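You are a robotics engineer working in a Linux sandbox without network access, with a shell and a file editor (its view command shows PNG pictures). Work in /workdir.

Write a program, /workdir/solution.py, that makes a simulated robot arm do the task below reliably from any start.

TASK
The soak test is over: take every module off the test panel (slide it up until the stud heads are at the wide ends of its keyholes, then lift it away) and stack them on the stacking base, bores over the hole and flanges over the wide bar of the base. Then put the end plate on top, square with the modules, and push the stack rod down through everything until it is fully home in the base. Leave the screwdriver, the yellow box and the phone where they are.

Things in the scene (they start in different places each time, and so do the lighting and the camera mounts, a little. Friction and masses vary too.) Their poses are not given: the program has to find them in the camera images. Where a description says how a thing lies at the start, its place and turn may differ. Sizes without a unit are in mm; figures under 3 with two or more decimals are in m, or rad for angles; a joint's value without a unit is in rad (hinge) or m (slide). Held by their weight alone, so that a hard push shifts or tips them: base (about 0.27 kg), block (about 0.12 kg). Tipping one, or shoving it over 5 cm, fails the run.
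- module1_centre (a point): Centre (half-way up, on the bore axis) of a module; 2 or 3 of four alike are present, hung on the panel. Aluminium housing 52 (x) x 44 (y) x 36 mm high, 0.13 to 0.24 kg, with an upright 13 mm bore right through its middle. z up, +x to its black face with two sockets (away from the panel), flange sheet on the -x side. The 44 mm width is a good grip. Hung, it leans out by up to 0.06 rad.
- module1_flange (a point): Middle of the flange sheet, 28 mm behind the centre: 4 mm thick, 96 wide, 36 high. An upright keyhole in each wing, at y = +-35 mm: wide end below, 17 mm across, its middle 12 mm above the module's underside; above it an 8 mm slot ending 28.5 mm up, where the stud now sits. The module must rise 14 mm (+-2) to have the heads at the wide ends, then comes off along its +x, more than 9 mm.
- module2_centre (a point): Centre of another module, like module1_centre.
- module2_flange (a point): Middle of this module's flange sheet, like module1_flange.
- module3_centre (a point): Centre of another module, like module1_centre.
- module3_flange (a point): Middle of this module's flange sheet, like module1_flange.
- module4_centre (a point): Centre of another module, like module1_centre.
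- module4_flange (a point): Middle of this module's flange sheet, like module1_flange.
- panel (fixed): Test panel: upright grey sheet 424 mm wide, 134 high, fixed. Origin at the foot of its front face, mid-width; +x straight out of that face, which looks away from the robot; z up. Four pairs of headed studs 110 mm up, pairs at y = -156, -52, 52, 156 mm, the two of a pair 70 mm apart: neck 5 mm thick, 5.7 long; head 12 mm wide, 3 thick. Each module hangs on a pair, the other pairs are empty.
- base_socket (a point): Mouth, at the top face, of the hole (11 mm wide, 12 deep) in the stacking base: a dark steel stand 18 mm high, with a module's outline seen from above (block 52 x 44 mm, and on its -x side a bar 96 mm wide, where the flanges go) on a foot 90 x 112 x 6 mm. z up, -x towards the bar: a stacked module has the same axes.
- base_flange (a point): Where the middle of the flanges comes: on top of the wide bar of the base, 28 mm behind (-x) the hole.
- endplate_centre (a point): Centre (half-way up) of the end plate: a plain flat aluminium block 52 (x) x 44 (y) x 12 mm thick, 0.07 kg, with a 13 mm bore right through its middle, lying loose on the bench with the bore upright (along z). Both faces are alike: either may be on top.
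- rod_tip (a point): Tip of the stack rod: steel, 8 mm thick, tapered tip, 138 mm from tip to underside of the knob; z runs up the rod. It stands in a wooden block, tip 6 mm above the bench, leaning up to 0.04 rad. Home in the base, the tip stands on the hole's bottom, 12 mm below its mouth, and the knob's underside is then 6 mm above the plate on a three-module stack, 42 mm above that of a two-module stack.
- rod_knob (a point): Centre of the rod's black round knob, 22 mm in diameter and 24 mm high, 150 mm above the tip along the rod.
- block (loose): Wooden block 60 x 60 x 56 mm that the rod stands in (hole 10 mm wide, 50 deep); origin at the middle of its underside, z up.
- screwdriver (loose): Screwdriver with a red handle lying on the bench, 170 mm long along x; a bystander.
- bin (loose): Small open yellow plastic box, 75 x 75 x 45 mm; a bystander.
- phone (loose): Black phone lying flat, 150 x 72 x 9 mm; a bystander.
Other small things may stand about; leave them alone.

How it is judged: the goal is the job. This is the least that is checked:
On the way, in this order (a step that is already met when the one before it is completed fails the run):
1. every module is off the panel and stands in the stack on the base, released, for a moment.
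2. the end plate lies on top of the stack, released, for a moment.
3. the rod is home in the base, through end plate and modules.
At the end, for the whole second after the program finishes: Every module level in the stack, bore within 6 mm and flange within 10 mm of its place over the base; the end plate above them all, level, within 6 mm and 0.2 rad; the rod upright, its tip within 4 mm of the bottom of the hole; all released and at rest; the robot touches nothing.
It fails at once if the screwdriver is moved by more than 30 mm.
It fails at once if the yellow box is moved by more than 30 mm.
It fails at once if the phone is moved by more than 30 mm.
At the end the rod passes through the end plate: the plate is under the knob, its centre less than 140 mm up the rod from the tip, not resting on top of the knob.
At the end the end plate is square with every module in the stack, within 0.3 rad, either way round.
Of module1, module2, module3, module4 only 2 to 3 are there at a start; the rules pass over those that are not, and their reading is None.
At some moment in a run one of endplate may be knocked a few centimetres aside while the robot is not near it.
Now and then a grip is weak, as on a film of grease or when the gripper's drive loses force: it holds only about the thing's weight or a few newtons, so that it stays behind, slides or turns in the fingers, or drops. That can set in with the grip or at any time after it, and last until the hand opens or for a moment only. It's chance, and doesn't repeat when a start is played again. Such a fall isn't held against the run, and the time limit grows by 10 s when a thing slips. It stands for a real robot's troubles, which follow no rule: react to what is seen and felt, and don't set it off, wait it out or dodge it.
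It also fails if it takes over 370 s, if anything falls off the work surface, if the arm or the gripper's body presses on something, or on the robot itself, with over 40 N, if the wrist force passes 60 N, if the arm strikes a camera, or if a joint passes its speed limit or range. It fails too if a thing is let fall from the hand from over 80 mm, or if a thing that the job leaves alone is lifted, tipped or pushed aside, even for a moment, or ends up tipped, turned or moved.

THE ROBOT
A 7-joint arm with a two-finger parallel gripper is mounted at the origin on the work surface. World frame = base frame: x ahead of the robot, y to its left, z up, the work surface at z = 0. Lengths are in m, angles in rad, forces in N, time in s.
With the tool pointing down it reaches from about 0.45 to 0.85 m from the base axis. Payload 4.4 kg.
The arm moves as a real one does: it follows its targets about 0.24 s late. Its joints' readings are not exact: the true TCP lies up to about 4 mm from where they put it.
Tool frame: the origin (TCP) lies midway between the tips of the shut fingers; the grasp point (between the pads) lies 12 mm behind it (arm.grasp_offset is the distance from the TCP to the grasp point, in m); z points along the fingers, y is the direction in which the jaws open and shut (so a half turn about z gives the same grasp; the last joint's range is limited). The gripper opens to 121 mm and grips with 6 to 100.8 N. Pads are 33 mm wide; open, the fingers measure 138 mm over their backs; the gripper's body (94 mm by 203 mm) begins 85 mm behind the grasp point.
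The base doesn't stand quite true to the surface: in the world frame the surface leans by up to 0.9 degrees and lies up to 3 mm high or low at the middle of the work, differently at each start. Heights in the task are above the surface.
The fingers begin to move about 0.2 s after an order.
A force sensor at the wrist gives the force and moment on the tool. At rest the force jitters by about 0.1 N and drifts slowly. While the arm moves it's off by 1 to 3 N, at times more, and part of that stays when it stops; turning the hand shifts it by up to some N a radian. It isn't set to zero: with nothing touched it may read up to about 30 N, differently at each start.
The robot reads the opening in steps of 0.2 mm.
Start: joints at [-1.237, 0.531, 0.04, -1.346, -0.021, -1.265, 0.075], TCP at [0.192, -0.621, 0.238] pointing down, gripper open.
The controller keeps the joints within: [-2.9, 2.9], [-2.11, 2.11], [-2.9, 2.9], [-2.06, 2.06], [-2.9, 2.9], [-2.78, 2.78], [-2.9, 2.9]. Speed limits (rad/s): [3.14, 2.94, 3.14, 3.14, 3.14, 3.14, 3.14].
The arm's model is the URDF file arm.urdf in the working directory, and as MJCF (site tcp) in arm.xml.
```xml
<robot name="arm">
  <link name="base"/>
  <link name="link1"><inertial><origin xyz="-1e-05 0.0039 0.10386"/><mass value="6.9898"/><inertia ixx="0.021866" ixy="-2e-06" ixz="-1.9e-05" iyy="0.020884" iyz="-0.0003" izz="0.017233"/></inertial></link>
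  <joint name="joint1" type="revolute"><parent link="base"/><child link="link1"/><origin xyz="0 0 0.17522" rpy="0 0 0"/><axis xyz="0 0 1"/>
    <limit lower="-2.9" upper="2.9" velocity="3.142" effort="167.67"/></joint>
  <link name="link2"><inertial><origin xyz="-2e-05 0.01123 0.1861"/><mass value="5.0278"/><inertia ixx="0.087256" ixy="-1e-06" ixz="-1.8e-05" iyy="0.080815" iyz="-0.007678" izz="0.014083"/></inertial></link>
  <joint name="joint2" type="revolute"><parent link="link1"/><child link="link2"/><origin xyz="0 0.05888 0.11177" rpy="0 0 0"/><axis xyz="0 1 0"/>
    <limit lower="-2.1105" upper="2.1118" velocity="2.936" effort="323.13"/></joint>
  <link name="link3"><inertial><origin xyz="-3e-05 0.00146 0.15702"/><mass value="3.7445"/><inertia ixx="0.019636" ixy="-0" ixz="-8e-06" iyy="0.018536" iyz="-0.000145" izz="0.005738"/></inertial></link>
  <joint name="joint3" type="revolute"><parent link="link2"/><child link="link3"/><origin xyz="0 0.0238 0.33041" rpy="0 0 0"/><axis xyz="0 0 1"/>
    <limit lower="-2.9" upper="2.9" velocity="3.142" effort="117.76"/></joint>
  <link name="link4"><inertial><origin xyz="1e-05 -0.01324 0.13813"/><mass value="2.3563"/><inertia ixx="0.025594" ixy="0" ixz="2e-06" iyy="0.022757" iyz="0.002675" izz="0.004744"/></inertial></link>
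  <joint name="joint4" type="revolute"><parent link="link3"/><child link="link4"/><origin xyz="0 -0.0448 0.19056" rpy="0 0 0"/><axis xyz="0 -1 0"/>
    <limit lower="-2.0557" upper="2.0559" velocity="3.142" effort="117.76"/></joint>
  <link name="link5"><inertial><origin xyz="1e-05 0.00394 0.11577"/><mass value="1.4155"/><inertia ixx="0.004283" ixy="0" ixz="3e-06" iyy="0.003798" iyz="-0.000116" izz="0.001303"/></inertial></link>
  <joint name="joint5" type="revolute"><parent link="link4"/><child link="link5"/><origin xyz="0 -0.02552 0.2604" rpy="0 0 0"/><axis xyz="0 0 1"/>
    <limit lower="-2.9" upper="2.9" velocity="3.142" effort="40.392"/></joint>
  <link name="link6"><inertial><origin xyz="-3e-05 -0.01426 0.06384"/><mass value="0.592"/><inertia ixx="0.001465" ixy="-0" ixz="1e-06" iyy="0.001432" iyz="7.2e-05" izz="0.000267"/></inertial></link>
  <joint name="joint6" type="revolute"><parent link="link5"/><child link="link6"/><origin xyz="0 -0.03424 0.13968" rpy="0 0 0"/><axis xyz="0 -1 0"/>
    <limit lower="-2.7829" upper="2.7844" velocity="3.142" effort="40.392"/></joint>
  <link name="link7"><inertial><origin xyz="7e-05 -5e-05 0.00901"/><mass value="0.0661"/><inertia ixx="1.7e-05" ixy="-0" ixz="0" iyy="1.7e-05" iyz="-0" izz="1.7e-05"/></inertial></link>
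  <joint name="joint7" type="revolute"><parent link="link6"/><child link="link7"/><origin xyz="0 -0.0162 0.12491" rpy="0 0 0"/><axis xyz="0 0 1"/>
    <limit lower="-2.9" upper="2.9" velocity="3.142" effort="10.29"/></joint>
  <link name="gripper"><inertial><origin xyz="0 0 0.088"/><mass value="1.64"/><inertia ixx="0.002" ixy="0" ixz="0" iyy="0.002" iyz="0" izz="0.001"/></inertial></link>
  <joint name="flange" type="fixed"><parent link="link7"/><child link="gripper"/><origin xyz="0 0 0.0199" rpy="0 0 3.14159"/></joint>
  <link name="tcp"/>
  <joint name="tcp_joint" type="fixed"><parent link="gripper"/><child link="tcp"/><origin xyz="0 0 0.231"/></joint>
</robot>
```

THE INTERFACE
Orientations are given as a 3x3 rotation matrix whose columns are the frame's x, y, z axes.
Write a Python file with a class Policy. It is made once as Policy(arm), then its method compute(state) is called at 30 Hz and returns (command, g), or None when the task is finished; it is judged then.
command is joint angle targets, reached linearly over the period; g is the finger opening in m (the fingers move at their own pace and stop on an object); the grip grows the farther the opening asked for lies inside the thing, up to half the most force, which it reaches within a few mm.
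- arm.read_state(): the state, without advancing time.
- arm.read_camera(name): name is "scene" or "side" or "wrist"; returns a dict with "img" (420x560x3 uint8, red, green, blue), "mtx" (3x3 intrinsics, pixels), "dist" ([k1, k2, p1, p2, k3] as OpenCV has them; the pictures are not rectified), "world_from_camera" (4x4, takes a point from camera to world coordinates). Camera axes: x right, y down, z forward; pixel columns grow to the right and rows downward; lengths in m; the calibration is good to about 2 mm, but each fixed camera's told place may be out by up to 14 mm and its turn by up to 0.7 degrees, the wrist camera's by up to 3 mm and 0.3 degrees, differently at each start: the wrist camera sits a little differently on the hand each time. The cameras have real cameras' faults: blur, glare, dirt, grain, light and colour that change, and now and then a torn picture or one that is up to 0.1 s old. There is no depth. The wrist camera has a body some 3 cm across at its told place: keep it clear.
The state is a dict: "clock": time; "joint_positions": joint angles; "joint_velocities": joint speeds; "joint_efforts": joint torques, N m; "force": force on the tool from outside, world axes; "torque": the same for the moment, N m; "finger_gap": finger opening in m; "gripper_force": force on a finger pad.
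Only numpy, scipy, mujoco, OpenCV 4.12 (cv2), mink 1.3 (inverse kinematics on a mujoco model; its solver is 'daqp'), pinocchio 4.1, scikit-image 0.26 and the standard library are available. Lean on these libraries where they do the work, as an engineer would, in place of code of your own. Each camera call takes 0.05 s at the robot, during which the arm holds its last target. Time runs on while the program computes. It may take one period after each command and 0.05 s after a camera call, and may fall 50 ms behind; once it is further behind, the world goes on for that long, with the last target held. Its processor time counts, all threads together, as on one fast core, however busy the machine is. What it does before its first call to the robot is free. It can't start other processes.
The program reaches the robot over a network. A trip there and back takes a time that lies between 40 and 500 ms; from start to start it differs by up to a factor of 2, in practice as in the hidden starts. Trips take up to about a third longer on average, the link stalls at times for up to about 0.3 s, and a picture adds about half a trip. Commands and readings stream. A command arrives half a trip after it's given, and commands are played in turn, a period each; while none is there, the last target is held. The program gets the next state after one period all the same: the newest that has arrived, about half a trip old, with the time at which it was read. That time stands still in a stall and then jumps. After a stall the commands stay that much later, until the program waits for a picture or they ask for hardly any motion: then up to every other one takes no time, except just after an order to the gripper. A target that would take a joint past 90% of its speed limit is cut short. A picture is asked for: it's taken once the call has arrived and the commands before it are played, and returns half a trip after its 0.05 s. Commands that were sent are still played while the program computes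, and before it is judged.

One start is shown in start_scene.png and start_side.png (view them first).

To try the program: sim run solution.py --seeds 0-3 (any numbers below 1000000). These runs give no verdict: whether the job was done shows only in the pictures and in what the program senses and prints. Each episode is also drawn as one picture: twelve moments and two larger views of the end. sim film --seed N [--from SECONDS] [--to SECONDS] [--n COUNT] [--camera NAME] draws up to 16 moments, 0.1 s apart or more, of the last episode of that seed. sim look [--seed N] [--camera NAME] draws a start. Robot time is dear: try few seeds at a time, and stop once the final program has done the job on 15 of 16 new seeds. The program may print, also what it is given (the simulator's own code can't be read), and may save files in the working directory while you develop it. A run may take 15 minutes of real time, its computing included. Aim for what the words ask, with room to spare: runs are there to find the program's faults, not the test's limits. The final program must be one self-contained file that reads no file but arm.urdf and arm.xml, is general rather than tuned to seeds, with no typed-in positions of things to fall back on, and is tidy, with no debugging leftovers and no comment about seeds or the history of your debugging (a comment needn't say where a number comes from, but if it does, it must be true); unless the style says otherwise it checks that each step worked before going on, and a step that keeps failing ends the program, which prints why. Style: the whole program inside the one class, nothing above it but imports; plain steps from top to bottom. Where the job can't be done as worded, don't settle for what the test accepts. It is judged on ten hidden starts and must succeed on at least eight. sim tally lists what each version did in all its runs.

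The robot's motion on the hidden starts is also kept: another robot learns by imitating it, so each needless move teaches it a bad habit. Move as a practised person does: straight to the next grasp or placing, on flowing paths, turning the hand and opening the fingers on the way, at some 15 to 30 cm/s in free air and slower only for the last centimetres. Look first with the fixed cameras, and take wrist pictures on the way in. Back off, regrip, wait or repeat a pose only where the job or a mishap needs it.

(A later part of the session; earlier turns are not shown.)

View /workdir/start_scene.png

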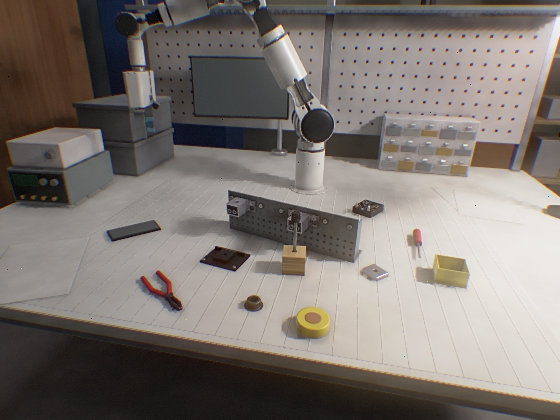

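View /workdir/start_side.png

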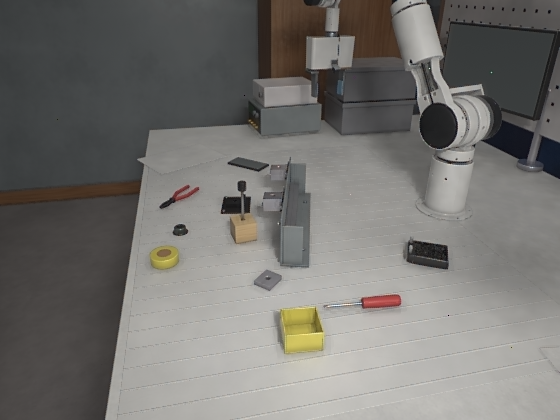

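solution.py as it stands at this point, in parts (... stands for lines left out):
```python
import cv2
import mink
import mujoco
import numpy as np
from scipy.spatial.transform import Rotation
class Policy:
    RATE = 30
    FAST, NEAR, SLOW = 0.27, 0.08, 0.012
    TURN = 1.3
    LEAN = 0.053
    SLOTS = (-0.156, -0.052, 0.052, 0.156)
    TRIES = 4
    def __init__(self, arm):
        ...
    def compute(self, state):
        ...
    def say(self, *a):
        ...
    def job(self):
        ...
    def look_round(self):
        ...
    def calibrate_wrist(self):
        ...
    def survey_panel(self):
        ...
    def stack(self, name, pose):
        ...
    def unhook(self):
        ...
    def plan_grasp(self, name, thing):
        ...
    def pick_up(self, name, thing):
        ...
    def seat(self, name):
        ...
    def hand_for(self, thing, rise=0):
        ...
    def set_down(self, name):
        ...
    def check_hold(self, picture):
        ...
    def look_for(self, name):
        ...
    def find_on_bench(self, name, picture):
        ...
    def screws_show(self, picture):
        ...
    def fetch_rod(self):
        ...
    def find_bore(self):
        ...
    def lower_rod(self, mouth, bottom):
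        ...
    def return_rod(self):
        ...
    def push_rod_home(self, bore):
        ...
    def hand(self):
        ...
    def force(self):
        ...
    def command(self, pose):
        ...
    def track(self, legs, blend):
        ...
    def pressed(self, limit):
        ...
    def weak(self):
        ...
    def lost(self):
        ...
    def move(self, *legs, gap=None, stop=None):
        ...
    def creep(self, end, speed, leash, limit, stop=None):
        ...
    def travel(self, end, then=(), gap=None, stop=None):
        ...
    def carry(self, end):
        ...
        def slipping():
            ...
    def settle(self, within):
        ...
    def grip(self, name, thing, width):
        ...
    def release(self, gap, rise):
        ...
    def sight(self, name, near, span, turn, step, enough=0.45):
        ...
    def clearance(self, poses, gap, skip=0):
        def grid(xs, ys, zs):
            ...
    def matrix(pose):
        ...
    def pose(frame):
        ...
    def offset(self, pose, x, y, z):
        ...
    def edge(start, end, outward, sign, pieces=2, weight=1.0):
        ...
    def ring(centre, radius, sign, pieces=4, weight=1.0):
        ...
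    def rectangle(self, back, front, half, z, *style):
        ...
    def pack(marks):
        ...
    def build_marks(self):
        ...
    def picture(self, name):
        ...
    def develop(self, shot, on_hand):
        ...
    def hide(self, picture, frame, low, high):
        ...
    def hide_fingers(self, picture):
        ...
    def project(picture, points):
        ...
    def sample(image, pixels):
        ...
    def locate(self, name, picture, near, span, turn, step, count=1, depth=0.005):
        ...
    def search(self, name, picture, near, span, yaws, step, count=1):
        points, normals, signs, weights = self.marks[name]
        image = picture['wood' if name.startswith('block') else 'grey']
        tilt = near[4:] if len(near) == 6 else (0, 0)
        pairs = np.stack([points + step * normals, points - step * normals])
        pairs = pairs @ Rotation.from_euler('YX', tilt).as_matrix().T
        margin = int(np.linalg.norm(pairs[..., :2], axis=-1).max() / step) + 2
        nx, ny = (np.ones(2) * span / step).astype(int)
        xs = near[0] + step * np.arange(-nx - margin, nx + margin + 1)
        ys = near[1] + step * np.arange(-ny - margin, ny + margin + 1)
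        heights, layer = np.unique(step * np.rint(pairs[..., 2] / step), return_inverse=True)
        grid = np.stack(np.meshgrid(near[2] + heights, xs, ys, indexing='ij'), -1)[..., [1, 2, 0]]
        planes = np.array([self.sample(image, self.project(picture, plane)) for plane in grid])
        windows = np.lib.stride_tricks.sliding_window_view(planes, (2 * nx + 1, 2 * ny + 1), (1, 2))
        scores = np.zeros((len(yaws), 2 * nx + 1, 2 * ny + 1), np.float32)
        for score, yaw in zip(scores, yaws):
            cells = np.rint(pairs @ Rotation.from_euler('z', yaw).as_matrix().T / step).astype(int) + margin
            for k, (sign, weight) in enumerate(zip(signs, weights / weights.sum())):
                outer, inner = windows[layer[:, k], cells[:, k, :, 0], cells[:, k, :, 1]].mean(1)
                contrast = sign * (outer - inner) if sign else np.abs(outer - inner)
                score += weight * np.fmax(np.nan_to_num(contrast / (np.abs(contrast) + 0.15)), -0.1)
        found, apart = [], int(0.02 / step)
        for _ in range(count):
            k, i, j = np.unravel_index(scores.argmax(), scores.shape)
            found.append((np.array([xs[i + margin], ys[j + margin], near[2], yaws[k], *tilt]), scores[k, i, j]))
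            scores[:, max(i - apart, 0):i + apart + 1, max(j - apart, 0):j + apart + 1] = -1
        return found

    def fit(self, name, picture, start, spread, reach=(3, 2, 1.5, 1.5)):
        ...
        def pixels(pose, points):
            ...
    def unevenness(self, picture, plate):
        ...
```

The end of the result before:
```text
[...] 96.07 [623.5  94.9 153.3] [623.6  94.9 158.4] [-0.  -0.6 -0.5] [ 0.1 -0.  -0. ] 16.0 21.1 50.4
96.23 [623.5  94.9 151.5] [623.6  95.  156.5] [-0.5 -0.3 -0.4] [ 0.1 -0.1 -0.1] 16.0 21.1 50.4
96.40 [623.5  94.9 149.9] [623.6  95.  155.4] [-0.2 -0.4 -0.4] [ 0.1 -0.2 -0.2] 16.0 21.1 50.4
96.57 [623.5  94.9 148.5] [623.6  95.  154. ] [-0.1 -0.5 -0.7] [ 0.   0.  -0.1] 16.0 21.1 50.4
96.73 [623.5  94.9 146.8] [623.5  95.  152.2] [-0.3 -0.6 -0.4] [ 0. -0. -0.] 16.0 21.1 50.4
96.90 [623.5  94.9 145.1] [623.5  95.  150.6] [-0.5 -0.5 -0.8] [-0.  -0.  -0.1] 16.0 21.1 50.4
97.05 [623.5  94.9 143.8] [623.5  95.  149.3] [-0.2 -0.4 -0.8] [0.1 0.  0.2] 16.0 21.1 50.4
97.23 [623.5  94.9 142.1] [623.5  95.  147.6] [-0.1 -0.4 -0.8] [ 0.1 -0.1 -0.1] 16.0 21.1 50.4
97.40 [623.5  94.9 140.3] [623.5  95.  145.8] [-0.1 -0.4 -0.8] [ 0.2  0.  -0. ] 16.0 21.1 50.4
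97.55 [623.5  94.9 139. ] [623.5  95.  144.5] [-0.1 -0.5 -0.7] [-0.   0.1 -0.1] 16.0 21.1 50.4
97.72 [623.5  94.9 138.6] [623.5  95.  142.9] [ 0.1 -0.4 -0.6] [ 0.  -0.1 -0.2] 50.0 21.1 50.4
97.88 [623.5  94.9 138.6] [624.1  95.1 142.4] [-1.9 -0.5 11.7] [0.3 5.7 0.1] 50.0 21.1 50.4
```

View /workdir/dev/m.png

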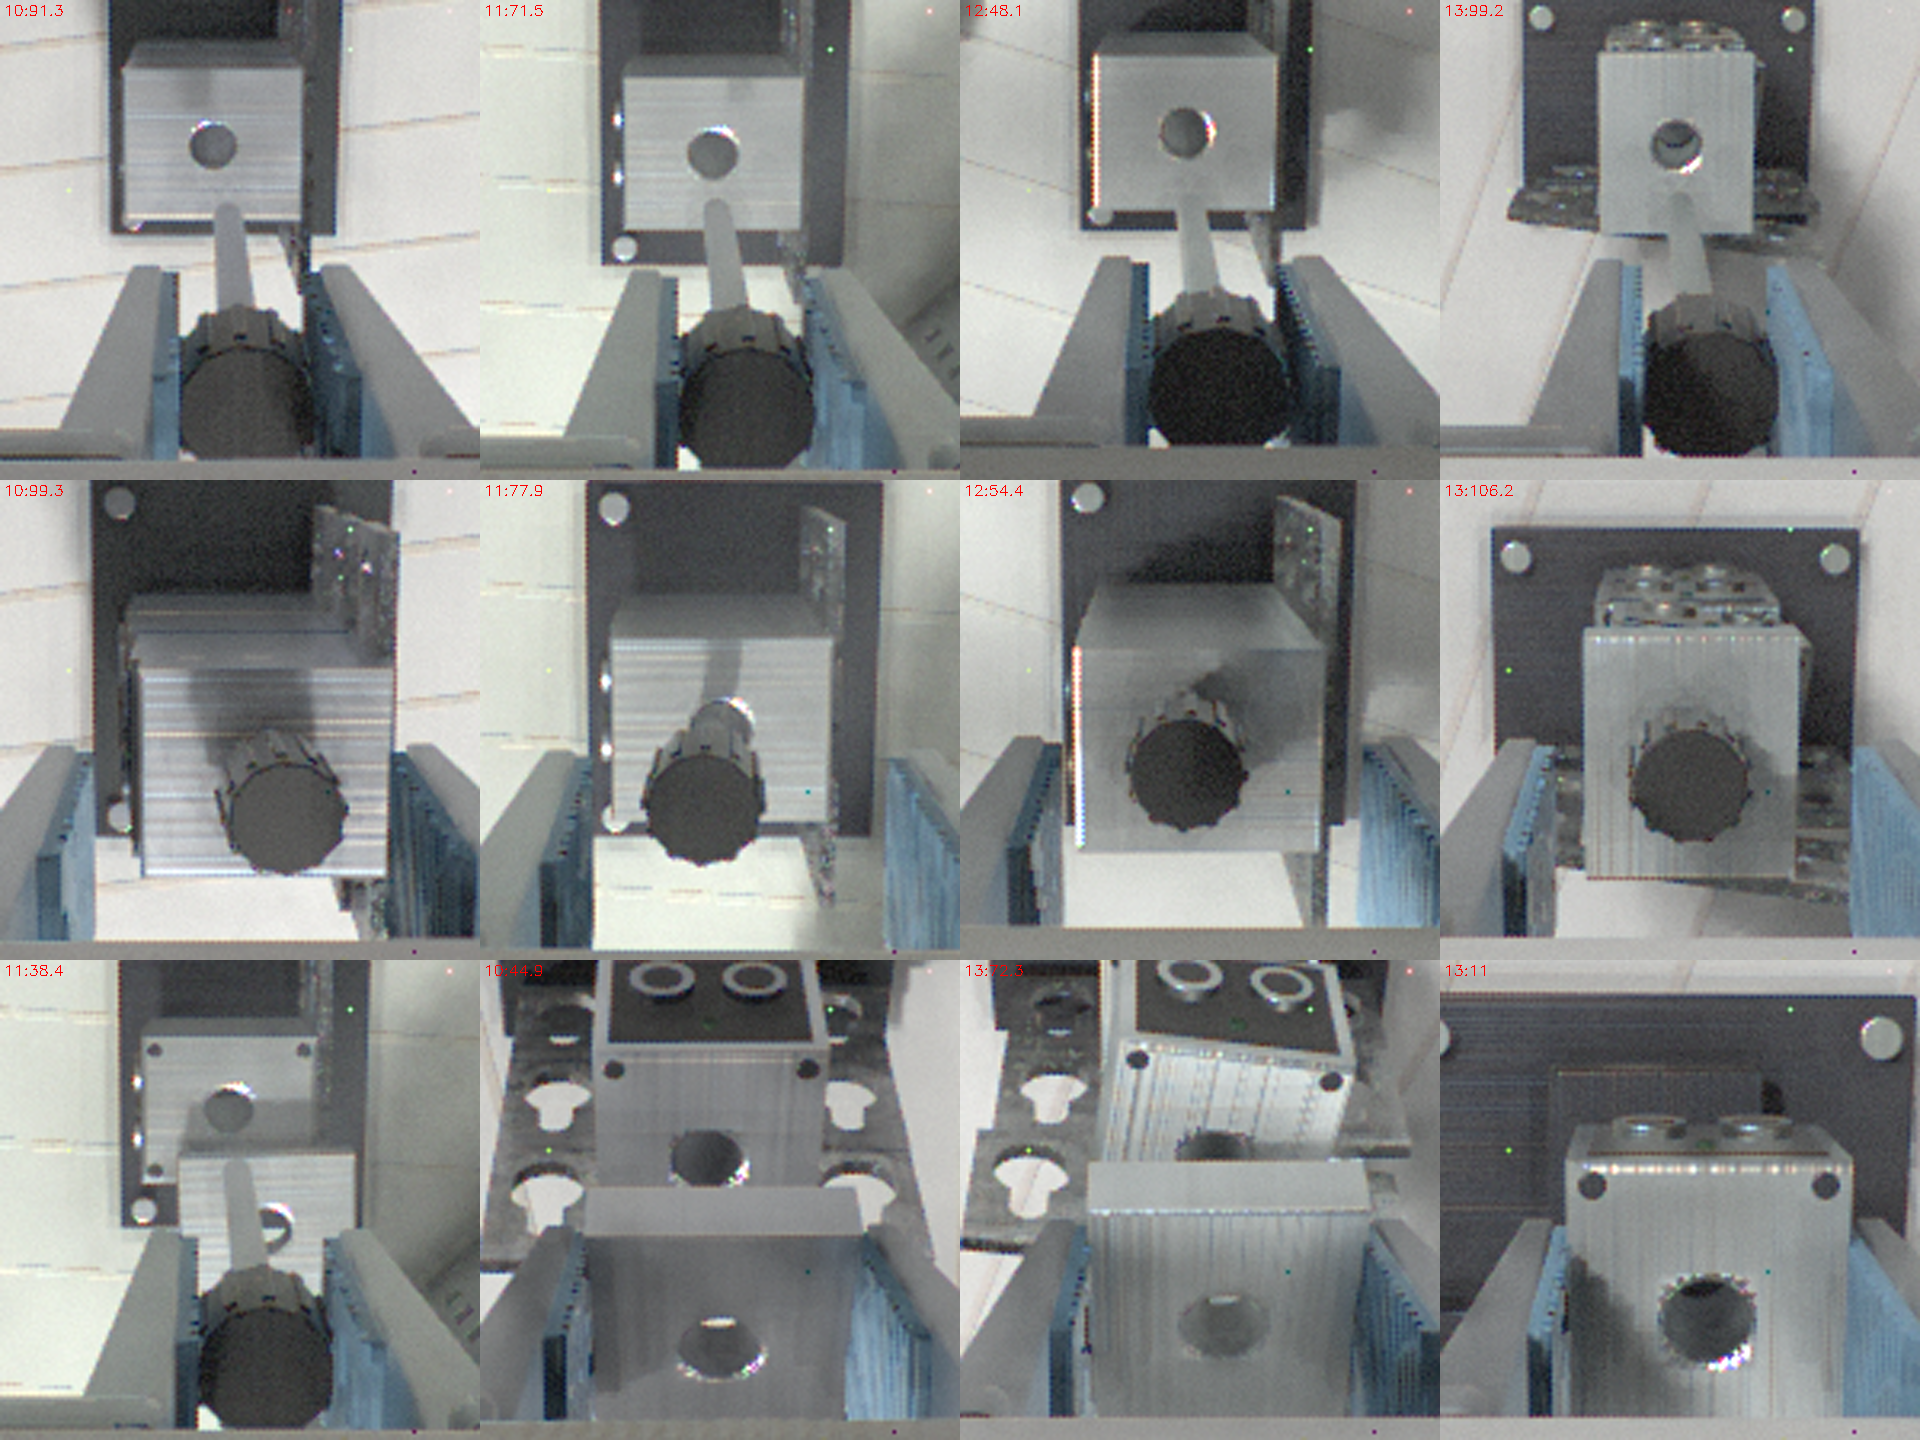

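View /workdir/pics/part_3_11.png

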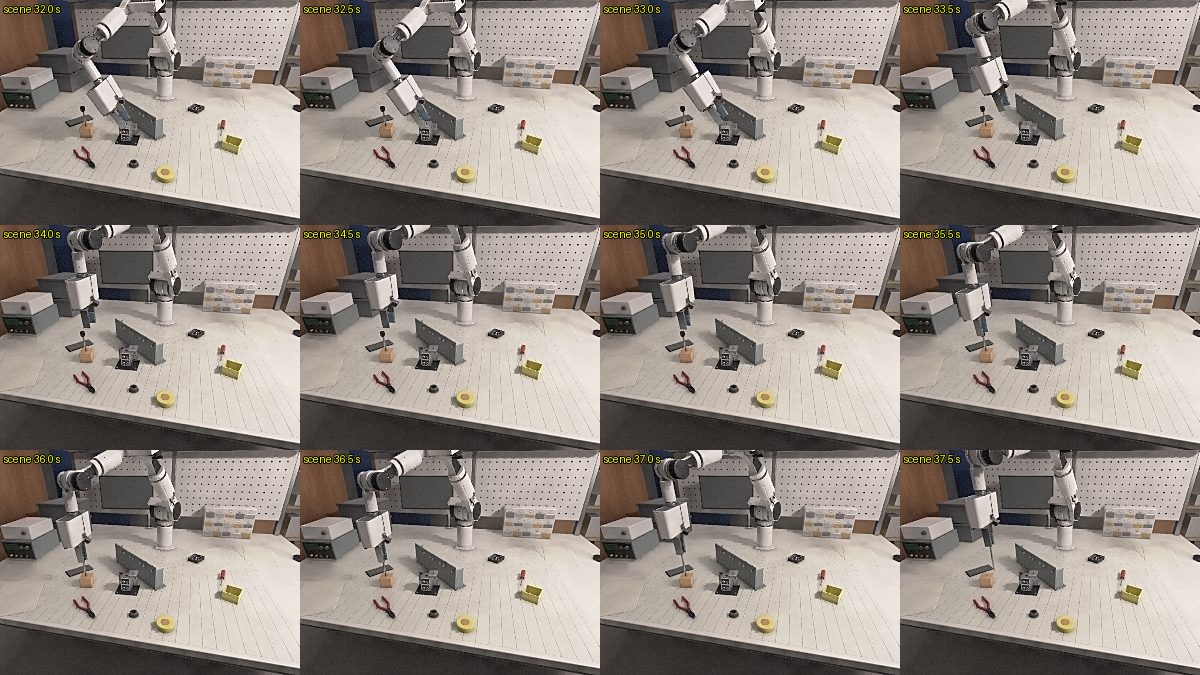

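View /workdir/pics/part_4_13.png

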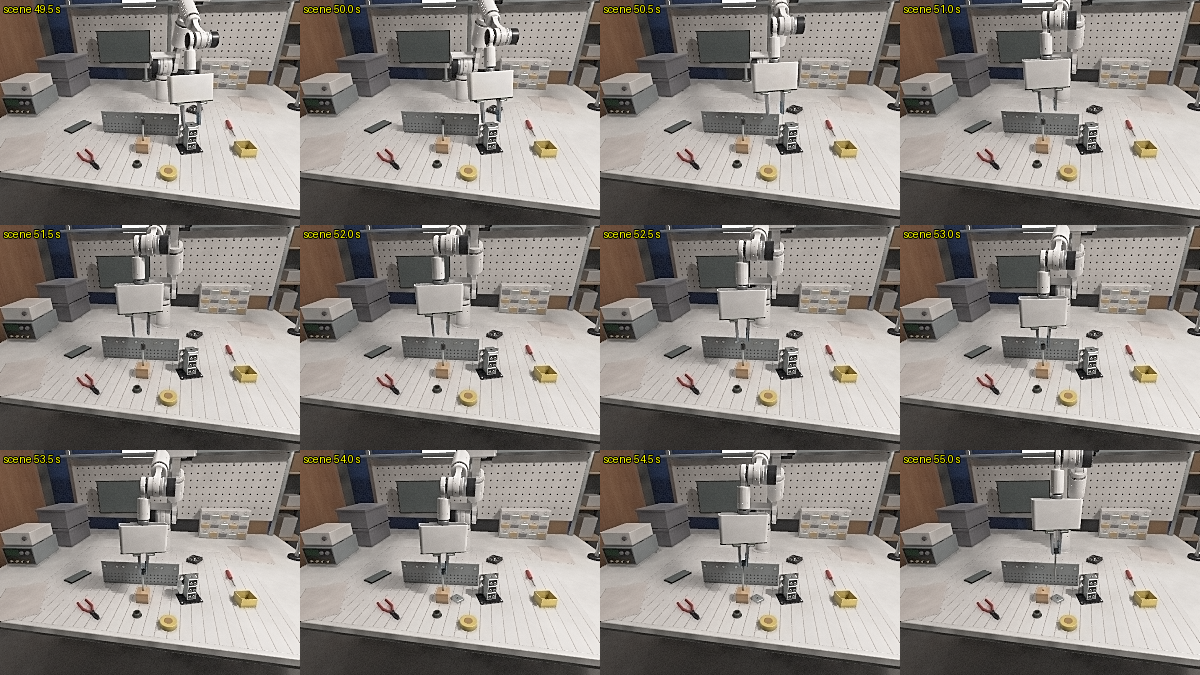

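```bash
cd /workdir; cat > dev/off.py <<'E'
import sys,pickle,numpy as np,cv2,time,importlib.util
np.set_printoptions(precision=4,suppress=True,linewidth=200)
sp=importlib.util.spec_from_file_location('sol','solution.py'); sol=importlib.util.module_from_spec(sp); sp.loader.exec_module(sol)
class Arm:
    def read_camera(s,n): return s.shot
def load(seed):
    S,L=pickle.load(open(f'data/r{seed}.pkl','rb')); p=sol.Policy(Arm()); p.say=lambda *a:None
    p.state=S[1]['st']; p.arm.shot=[s for s in S if s['name']=='wrist'][0]; p.calibrate_wrist(); return p,S,L
def pic(p,s,fingers=True):
    p.state=s['st']; x=p.develop(s,s['name']=='wrist'); return p.hide_fingers(x) if fingers and s['name']=='wrist' else x
E
cat > dev/t5.py <<'E'
from off import *
# all bench views of the plate: crop + fit
T={10:[((.5245,-.1573,.0075,2.70),0,40),((.632,.2535,.009,.155),56,77)],11:[((.609,.1685,.006,1.648),0,25)],12:[((.6059,-.1161,.009,1.82),0,5),((.6203,-.0881,.009,1.80),34,35)],13:[((.583,-.333,.005,1.645),0,41),((.696,.047,.0065,.895),55,68)],5:[((.6717,-.0043,.004,1.64),0,7),((.7357,-.0196,.004,1.64),31,33)]}
ims=[]
for sd,l in T.items():
    p,S,L=load(sd)
    for tr,a,b in l:
        tr=np.array([*tr,0,0])
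        for s in S[2:]:
            if a<=s['st']['clock']<=b:
                x=pic(p,s); u=p.project(x,tr[:3])
                if 15<u[0]<545 and 15<u[1]<270 and np.isfinite(x['grey'][int(u[1]),int(u[0])]):
                    r,q=p.locate('plate',x,tr,.05,np.pi/2,.002,4,depth=.001)
                    e=r-tr; e[3]=(e[3]+np.pi/2)%np.pi-np.pi/2
                    f=[p.locate('plate',x,tr+d,.03,np.pi/2,.002,4,depth=.001)[1] for d in [(.08,0,0,0,0,0),(0,.08,0,0,0,0),(0,-.08,0,0,0,0),(-.08,0,0,0,0,0)]]
                    print(len(ims),sd,round(s['st']['clock'],1),e[:4],round(q,2),np.round(f,2),round(float(p.unevenness(x,r)),2))
                    im=np.pad(cv2.undistort(s['img'],s['mtx'],s['dist'])[...,::-1],((60,60),(60,60),(0,0)))[int(u[1]):int(u[1])+120,int(u[0]):int(u[0])+120]
                    im=cv2.resize(np.clip(im*(230/np.percentile(im,99)),0,255).astype('uint8'),None,fx=2.3,fy=2.3,interpolation=cv2.INTER_CUBIC); cv2.putText(im,str(len(ims)),(3,15),0,0.5,(0,0,255),1); ims.append(im)
while len(ims)%7: ims.append(ims[0]*0)
cv2.imwrite('dev/m.png',np.vstack([np.hstack(ims[i:i+7]) for i in range(0,len(ims),7)]))
E
PYTHONPATH=dev python dev/t5.py
```

View /workdir/dev/m.png

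```text
Traceback (most recent call last):
  File "/workdir/dev/t5.py", line 1, in <module>
    from off import *
  File "/workdir/dev/off.py", line 1, in <module>
    import sys,pickle,numpy as np,cv2,time,importlib.util
ModuleNotFoundError: No module named 'cv2'
```

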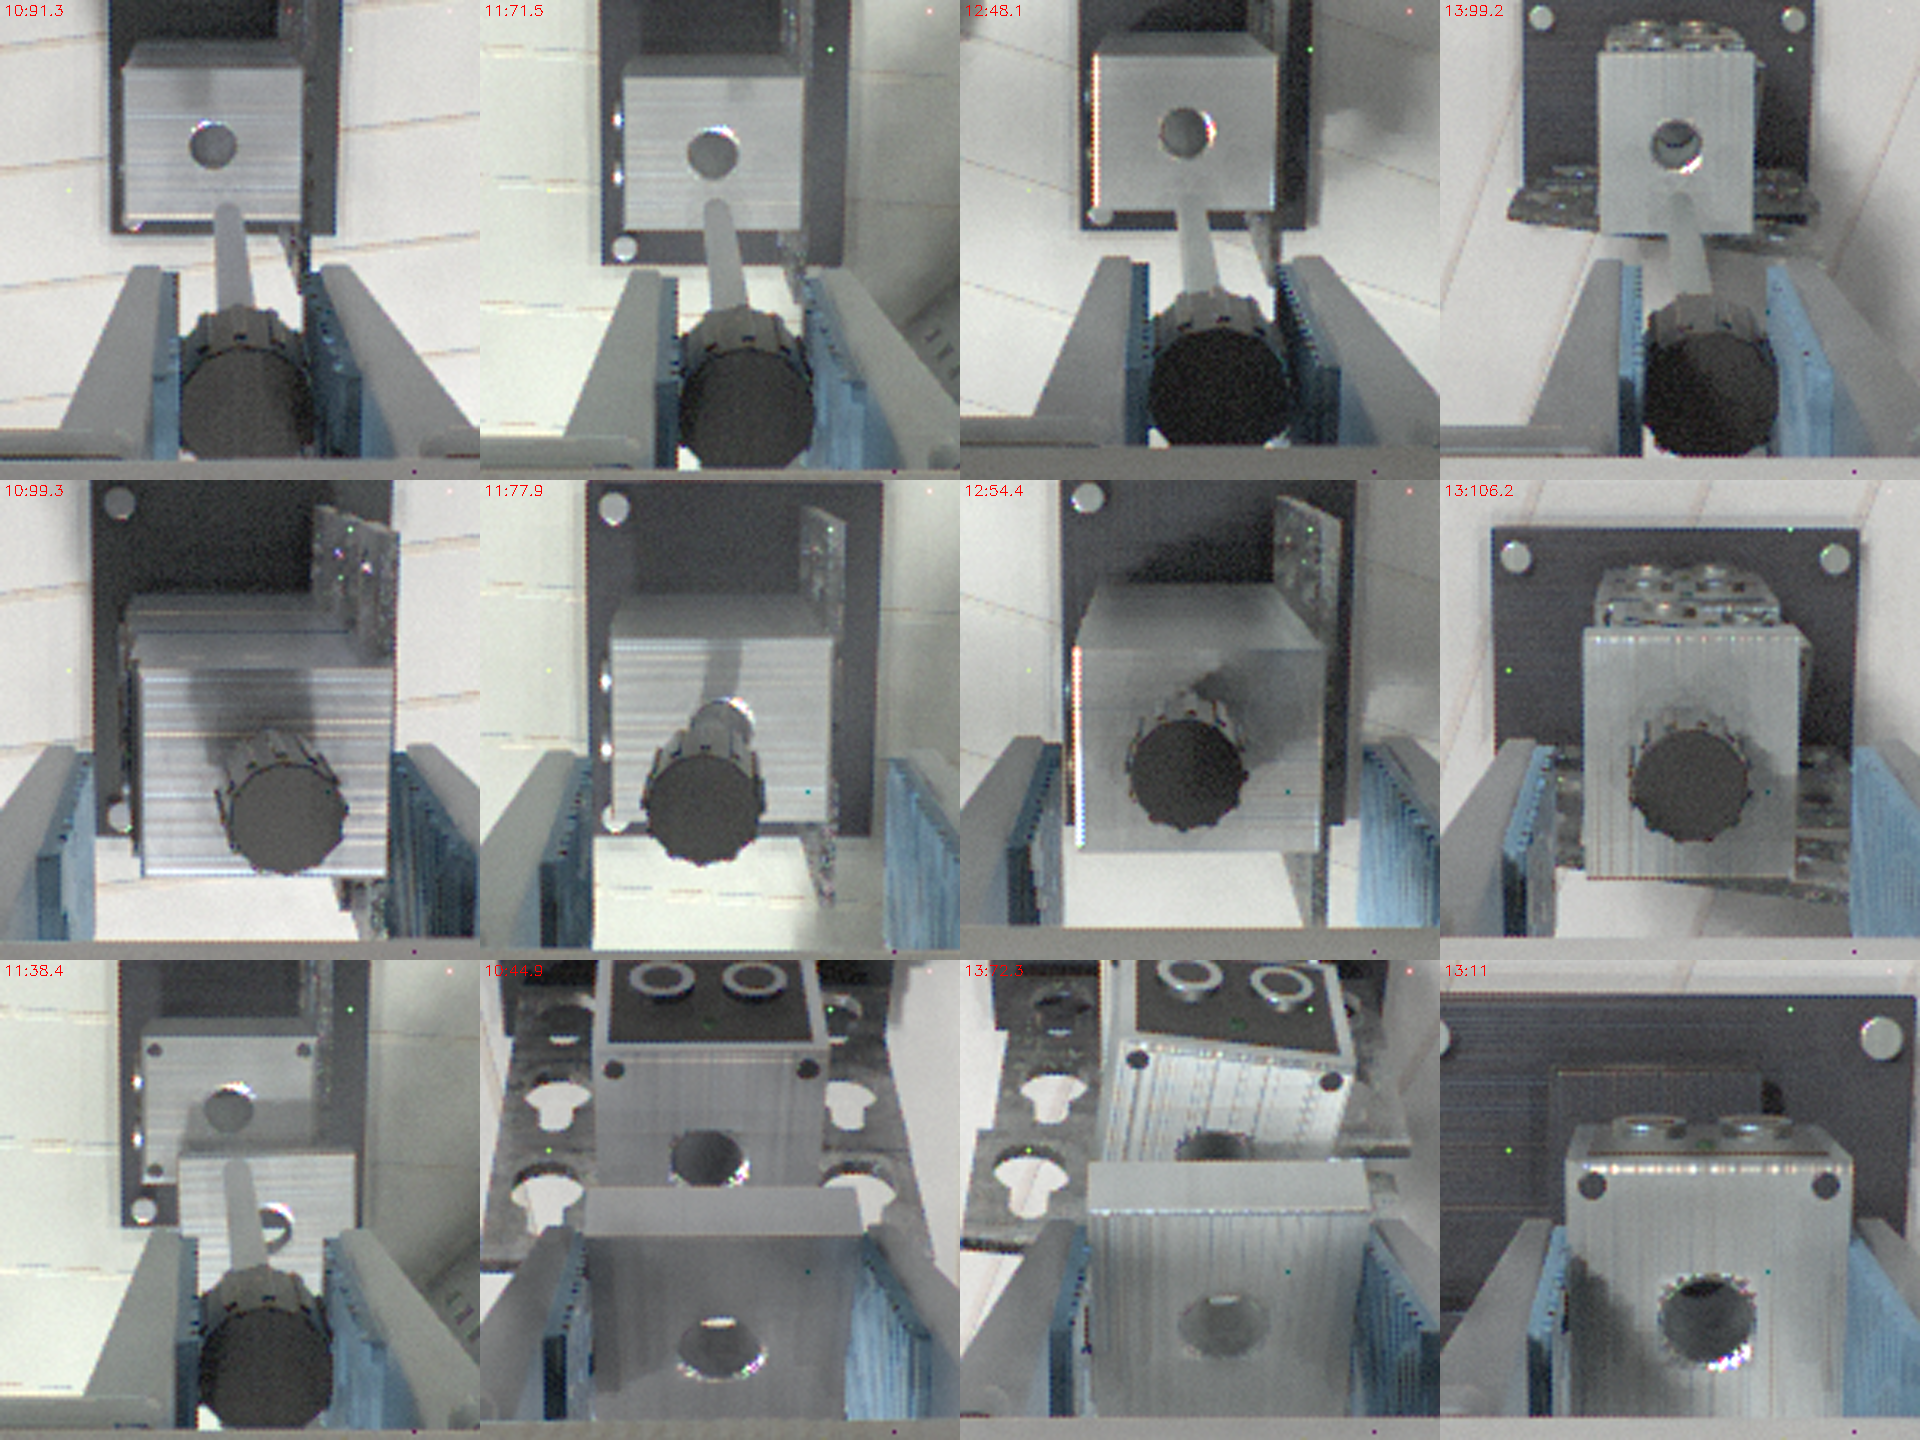

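```bash
cd /workdir; python dev/t5.py
```

View /workdir/dev/m.png

```text
0 10 4.0 [ 0.0001  0.0004 -0.0004 -0.0034] 0.65 [0.17 0.27 0.21 0.26] 0.08
1 10 16.6 [ 0.0013  0.0011 -0.0003  0.0064] 0.45 [0.17 0.17 0.18 0.22] 0.11
2 10 27.7 [-0.0036  0.0004 -0.0001 -0.0038] 0.55 [0.14 0.1  0.32 0.32] 0.03
3 10 39.2 [-0.0012  0.0004 -0.0001 -0.0058] 0.47 [0.15 0.13 0.15 0.3 ] 0.06
4 10 56.9 [-0.0007 -0.0019 -0.0004  0.0101] 0.39 [0.19 0.37 0.34 0.26] 0.17
5 10 56.9 [-0.0007 -0.0019 -0.0004  0.0084] 0.41 [0.2  0.36 0.38 0.26] 0.17
6 10 66.7 [-0.0303 -0.0179 -0.0001 -0.6088] 0.36 [0.16 0.41 0.35 0.21] 0.29
7 10 71.0 [ 0.0226 -0.0256 -0.      0.7053] 0.33 [0.13 0.31 0.32 0.18] 0.22
8 10 73.1 [-0.0027 -0.0027 -0.0005 -0.007 ] 0.64 [0.22 0.4  0.3  0.29] 0.15
9 10 76.1 [ 0.0031 -0.0005 -0.0005  0.0054] 0.46 [0.14 0.31 0.34 0.22] 0.25
10 11 24.1 [ 0.0002  0.0001  0.0003 -1.5176] 0.34 [0.13 0.12 0.21 0.13] 0.03
11 11 24.1 [ 0.0001  0.0001 -0.0001  0.01  ] 0.46 [0.13 0.12 0.19 0.12] 0.04
12 12 4.1 [-0.0003 -0.0002 -0.0002 -0.0279] 0.64 [0.29 0.23 0.18 0.32] 0.09
13 12 34.3 [-0.      0.     -0.0003  0.0007] 0.57 [0.34 0.28 0.16 0.13] 0.17
14 13 3.9 [ 0.0037 -0.0022  0.0001 -0.0084] 0.63 [0.2  0.32 0.23 0.23] 0.07
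15 13 27.9 [ 0.0022 -0.0009  0.0003 -0.0165] 0.55 [0.16 0.31 0.   0.19] 0.24
16 13 40.1 [-0.0025  0.     -0.0004  0.0024] 0.6 [0.12 0.38 0.24 0.2 ] 0.06
17 13 55.8 [ 0.0024  0.     -0.0001 -0.0025] 0.67 [0.16 0.25 0.35 0.31] 0.03
18 13 55.8 [ 0.0025 -0.     -0.0001 -0.0001] 0.64 [0.15 0.23 0.38 0.29] 0.03
19 13 65.0 [ 0.0022  0.0001 -0.0001  0.0045] 0.66 [0.14 0.31 0.36 0.16] 0.04
20 13 67.0 [-0.0018  0.0004 -0.0004 -0.0037] 0.64 [0.14 0.28 0.43 0.16] 0.06
21 5 4.0 [ 0.0005  0.0004  0.0002 -0.0055] 0.7 [0.12 0.14 0.16 0.18] 0.04
22 5 32.0 [-0.     -0.0002  0.      0.0054] 0.49 [0.28 0.08 0.14 0.18] 0.03
```

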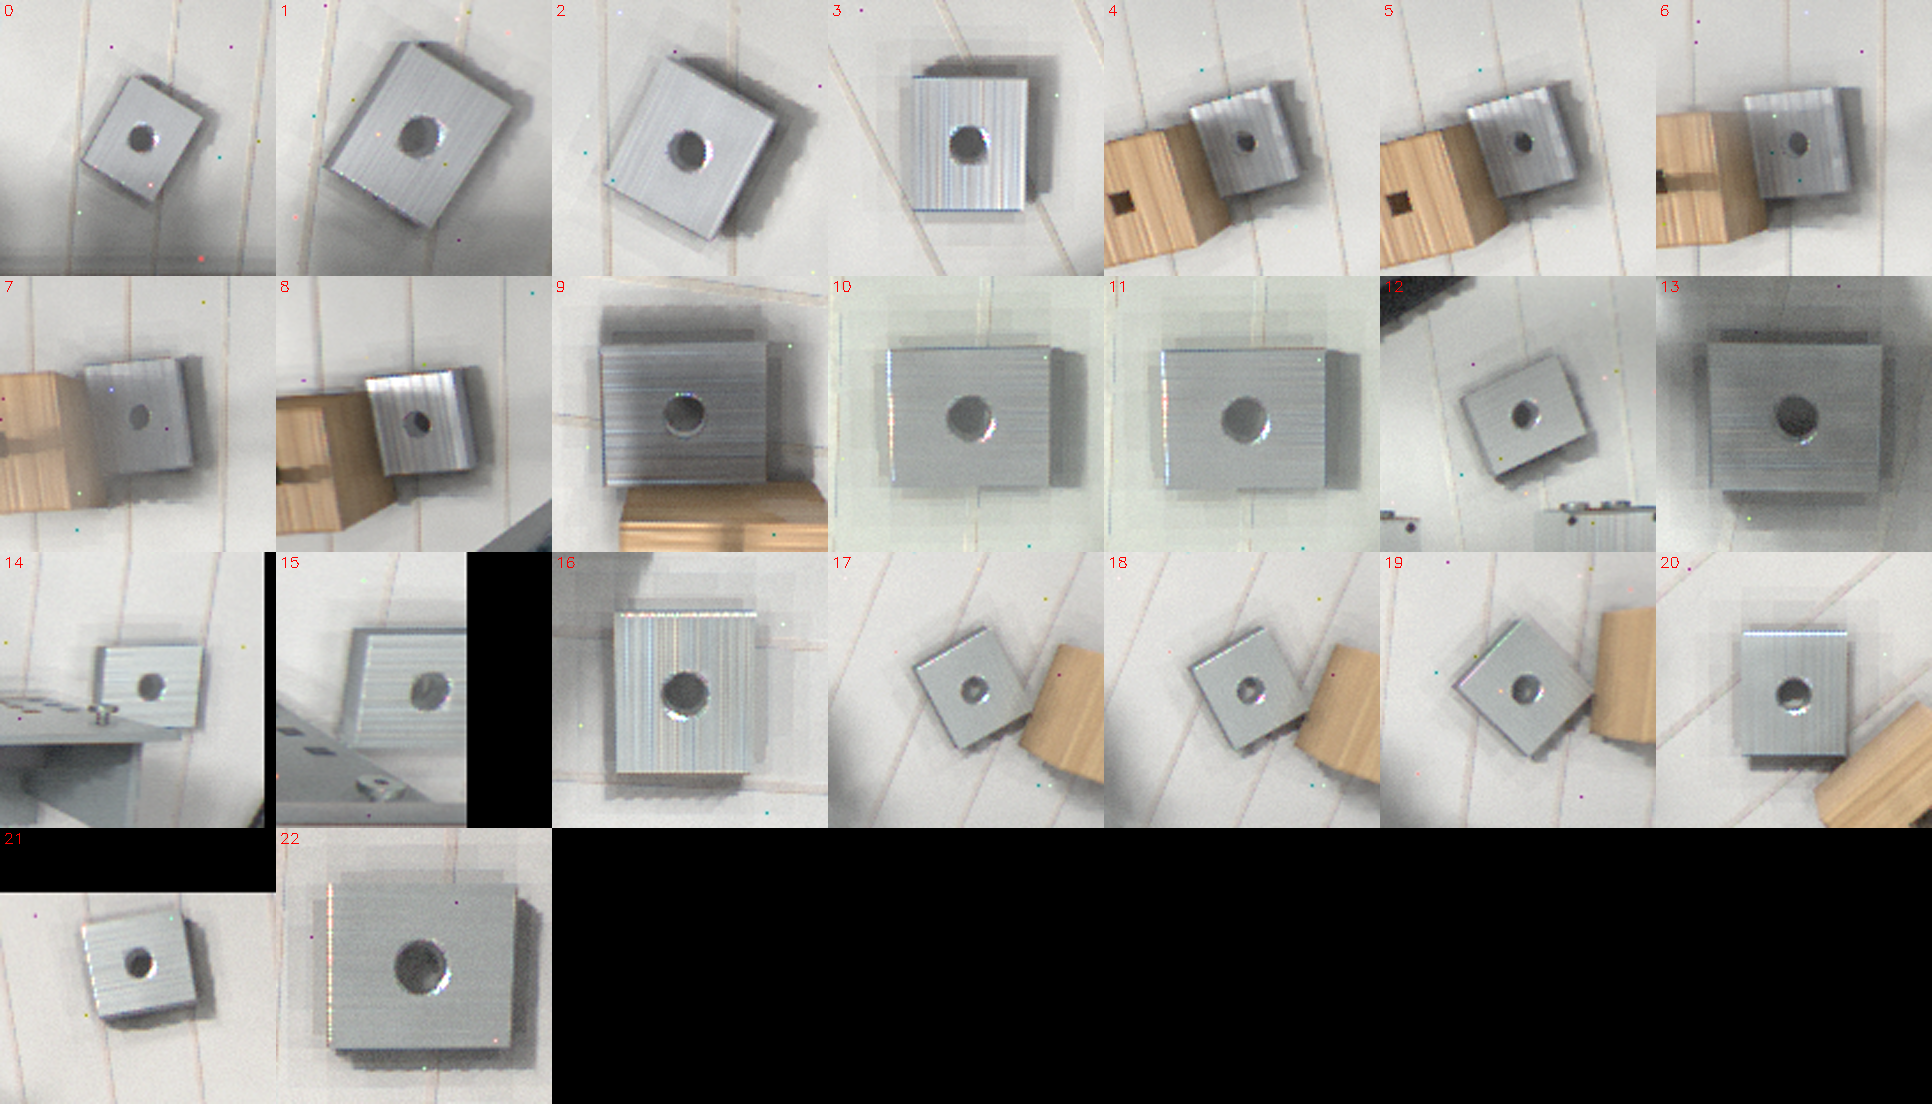

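```bash
cd /workdir; python - <<'E'
s=open('solution.py').read()
a="            scores[:, max(i - apart, 0):i + apart + 1, max(j - apart, 0):j + apart + 1] = -1\n"
assert a in s
s=s.replace(a,"""            alike = np.abs(np.sin(np.array(yaws) - yaws[k])) < 0.6
            scores[alike, max(i - apart, 0):i + apart + 1, max(j - apart, 0):j + apart + 1] = -1
""")
open('solution.py','w').write(s)
E
cat > dev/t6.py <<'E'
from off import *
T={10:[((.5245,-.1573,.0075,2.70),0,40),((.632,.2535,.009,.155),56,77)],11:[((.609,.1685,.006,1.648),0,25)],12:[((.6059,-.1161,.009,1.82),0,5),((.6203,-.0881,.009,1.80),34,35)],13:[((.583,-.333,.005,1.645),0,41),((.696,.047,.0065,.895),55,68)],5:[((.6717,-.0043,.004,1.64),0,7),((.7357,-.0196,.004,1.64),31,33)]}
R=[]
for sd,l in T.items():
    p,S,L=load(sd)
    for tr,a,b in l:
        tr=np.array([*tr,0,0])
        for s in S[2:]:
            if a<=s['st']['clock']<=b:
                x=pic(p,s); u=p.project(x,tr[:3])
                if 15<u[0]<545 and 15<u[1]<270 and np.isfinite(x['grey'][int(u[1]),int(u[0])]):
                    t=time.process_time(); rows=[]
                    for pose,sc in p.search('plate',x,(*x['camera'][:2,3],tr[2]),(.22,.33),np.arange(0,np.pi,.13),.0025,24):
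                        r,q=p.fit('plate',x,pose,(.003,.003,.001,.1,0,0)); e=r-tr; e[3]=(e[3]+np.pi/2)%np.pi-np.pi/2
                        pts,nr,sg,w=p.marks['plate']; F=p.matrix(r); d=.0018
                        o,i=[p.sample(x['grey'],p.project(x,(pts+k*d*nr)@F[:3,:3].T+F[:3,3])).mean(1) for k in (1,-1)]
                        c=np.where(sg==0,np.abs(o-i),sg*(o-i)); s2=(w*np.fmax(np.nan_to_num(c/(np.abs(c)+.08)),-.1)).sum()/w.sum()
                        rows.append((0 if np.linalg.norm(e[:2])>.008 else 2 if abs(e[3])<.1 else 1,sc,q,s2,p.unevenness(x,r)))
                    R.append(np.array(rows))
for name,f in [('q',lambda r:r[:,2]),('q-u',lambda r:r[:,2]-r[:,4]),('sc-u',lambda r:r[:,1]-r[:,4]),('s2-u',lambda r:r[:,3]-r[:,4]),('(q+s2)/2-u',lambda r:(r[:,2]+r[:,3])/2-r[:,4]),('(q+s2)/2-u/2',lambda r:(r[:,2]+r[:,3])/2-r[:,4]/2)]:
    print(name)
    for k in (2,1,0): print('  ',k,' '.join('%3d'%(100*max(f(r)[r[:,0]==k],default=0)) for r in R))
E
python dev/t6.py
```

```text
q
   2  64  45  55  47  41  43  34   0  64  36  38  42  65  57  63  52  59  66  64  66  64  69  49
   1  53  37  44  41  29  29  39   0  58  26  35  36  47  37  49  39  43  44  43  44  46  49  30
   0  45  40  35  37  44  48  47  47  39  37  28  28  39  34  61  31  34  47  45  49  41  58  29
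q-u
   2  56  34  52  41  24  27  20   0  49  11  35  39  56  40  57  29  53  63  60  62  58  66  46
   1  45  26  41  35  12  13  25   0  43   3  33  32  38  20  43  16  37  41  40  40  41  46  27
   0  20  12  19  12  11  -7  16   1   1   5   8  12   9  -8  39  10  12   6  11  11   8  24   9
sc-u
   2  58  56  62  56  45  43  40   0  56  22  50  49  51  43  54  23  54  54  53  53  49  63  60
   1  52  48  55  51  39  41  37   0  45  27  51  48  45  38  51  22  49  48  48  48  50  55  54
   0  42  29  27  27  26   1  28  18  22  13  21  21  20   7  42  21  23  15  16  12  30  38  26
s2-u
   2  71  70  71  61  56  56  51   0  67  44  57  53  64  58  66  32  68  68  68  68  62  74  65
   1  56  57  61  55  44  47  38   0  56  28  54  53  51  48  58  28  55  56  53  52  56  55  60
   0  39  36  37  32  32   2  28  27  30  20  30  30  28  14  52  29  25  22  21  18  33  39  26
(q+s2)/2-u
   2  64  52  61  51  40  42  35   0  58  28  46  46  60  49  61  30  61  65  64  65  60  70  56
   1  50  41  50  45  28  30  32   0  49  15  43  43  44  34  51  22  46  48  46  46  48  51  44
   0  27  22  26  22  22  -4  22  14  15   8  18  21  15   3  46  18  16  12  15  13  20  26  18
(q+s2)/2-u/2
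   2  68  58  63  54  48  50  43   0  65  40  48  48  64  58  65  42  64  67  66  67  63  72  57
   1  54  47  52  48  36  38  39   0  57  27  45  45  49  42  54  34  49  49  48  48  51  52  45
   0  32  31  34  32  32  20  32  26  26  22  27  29  30  19  57  26  25  29  32  32  31  43  28
```

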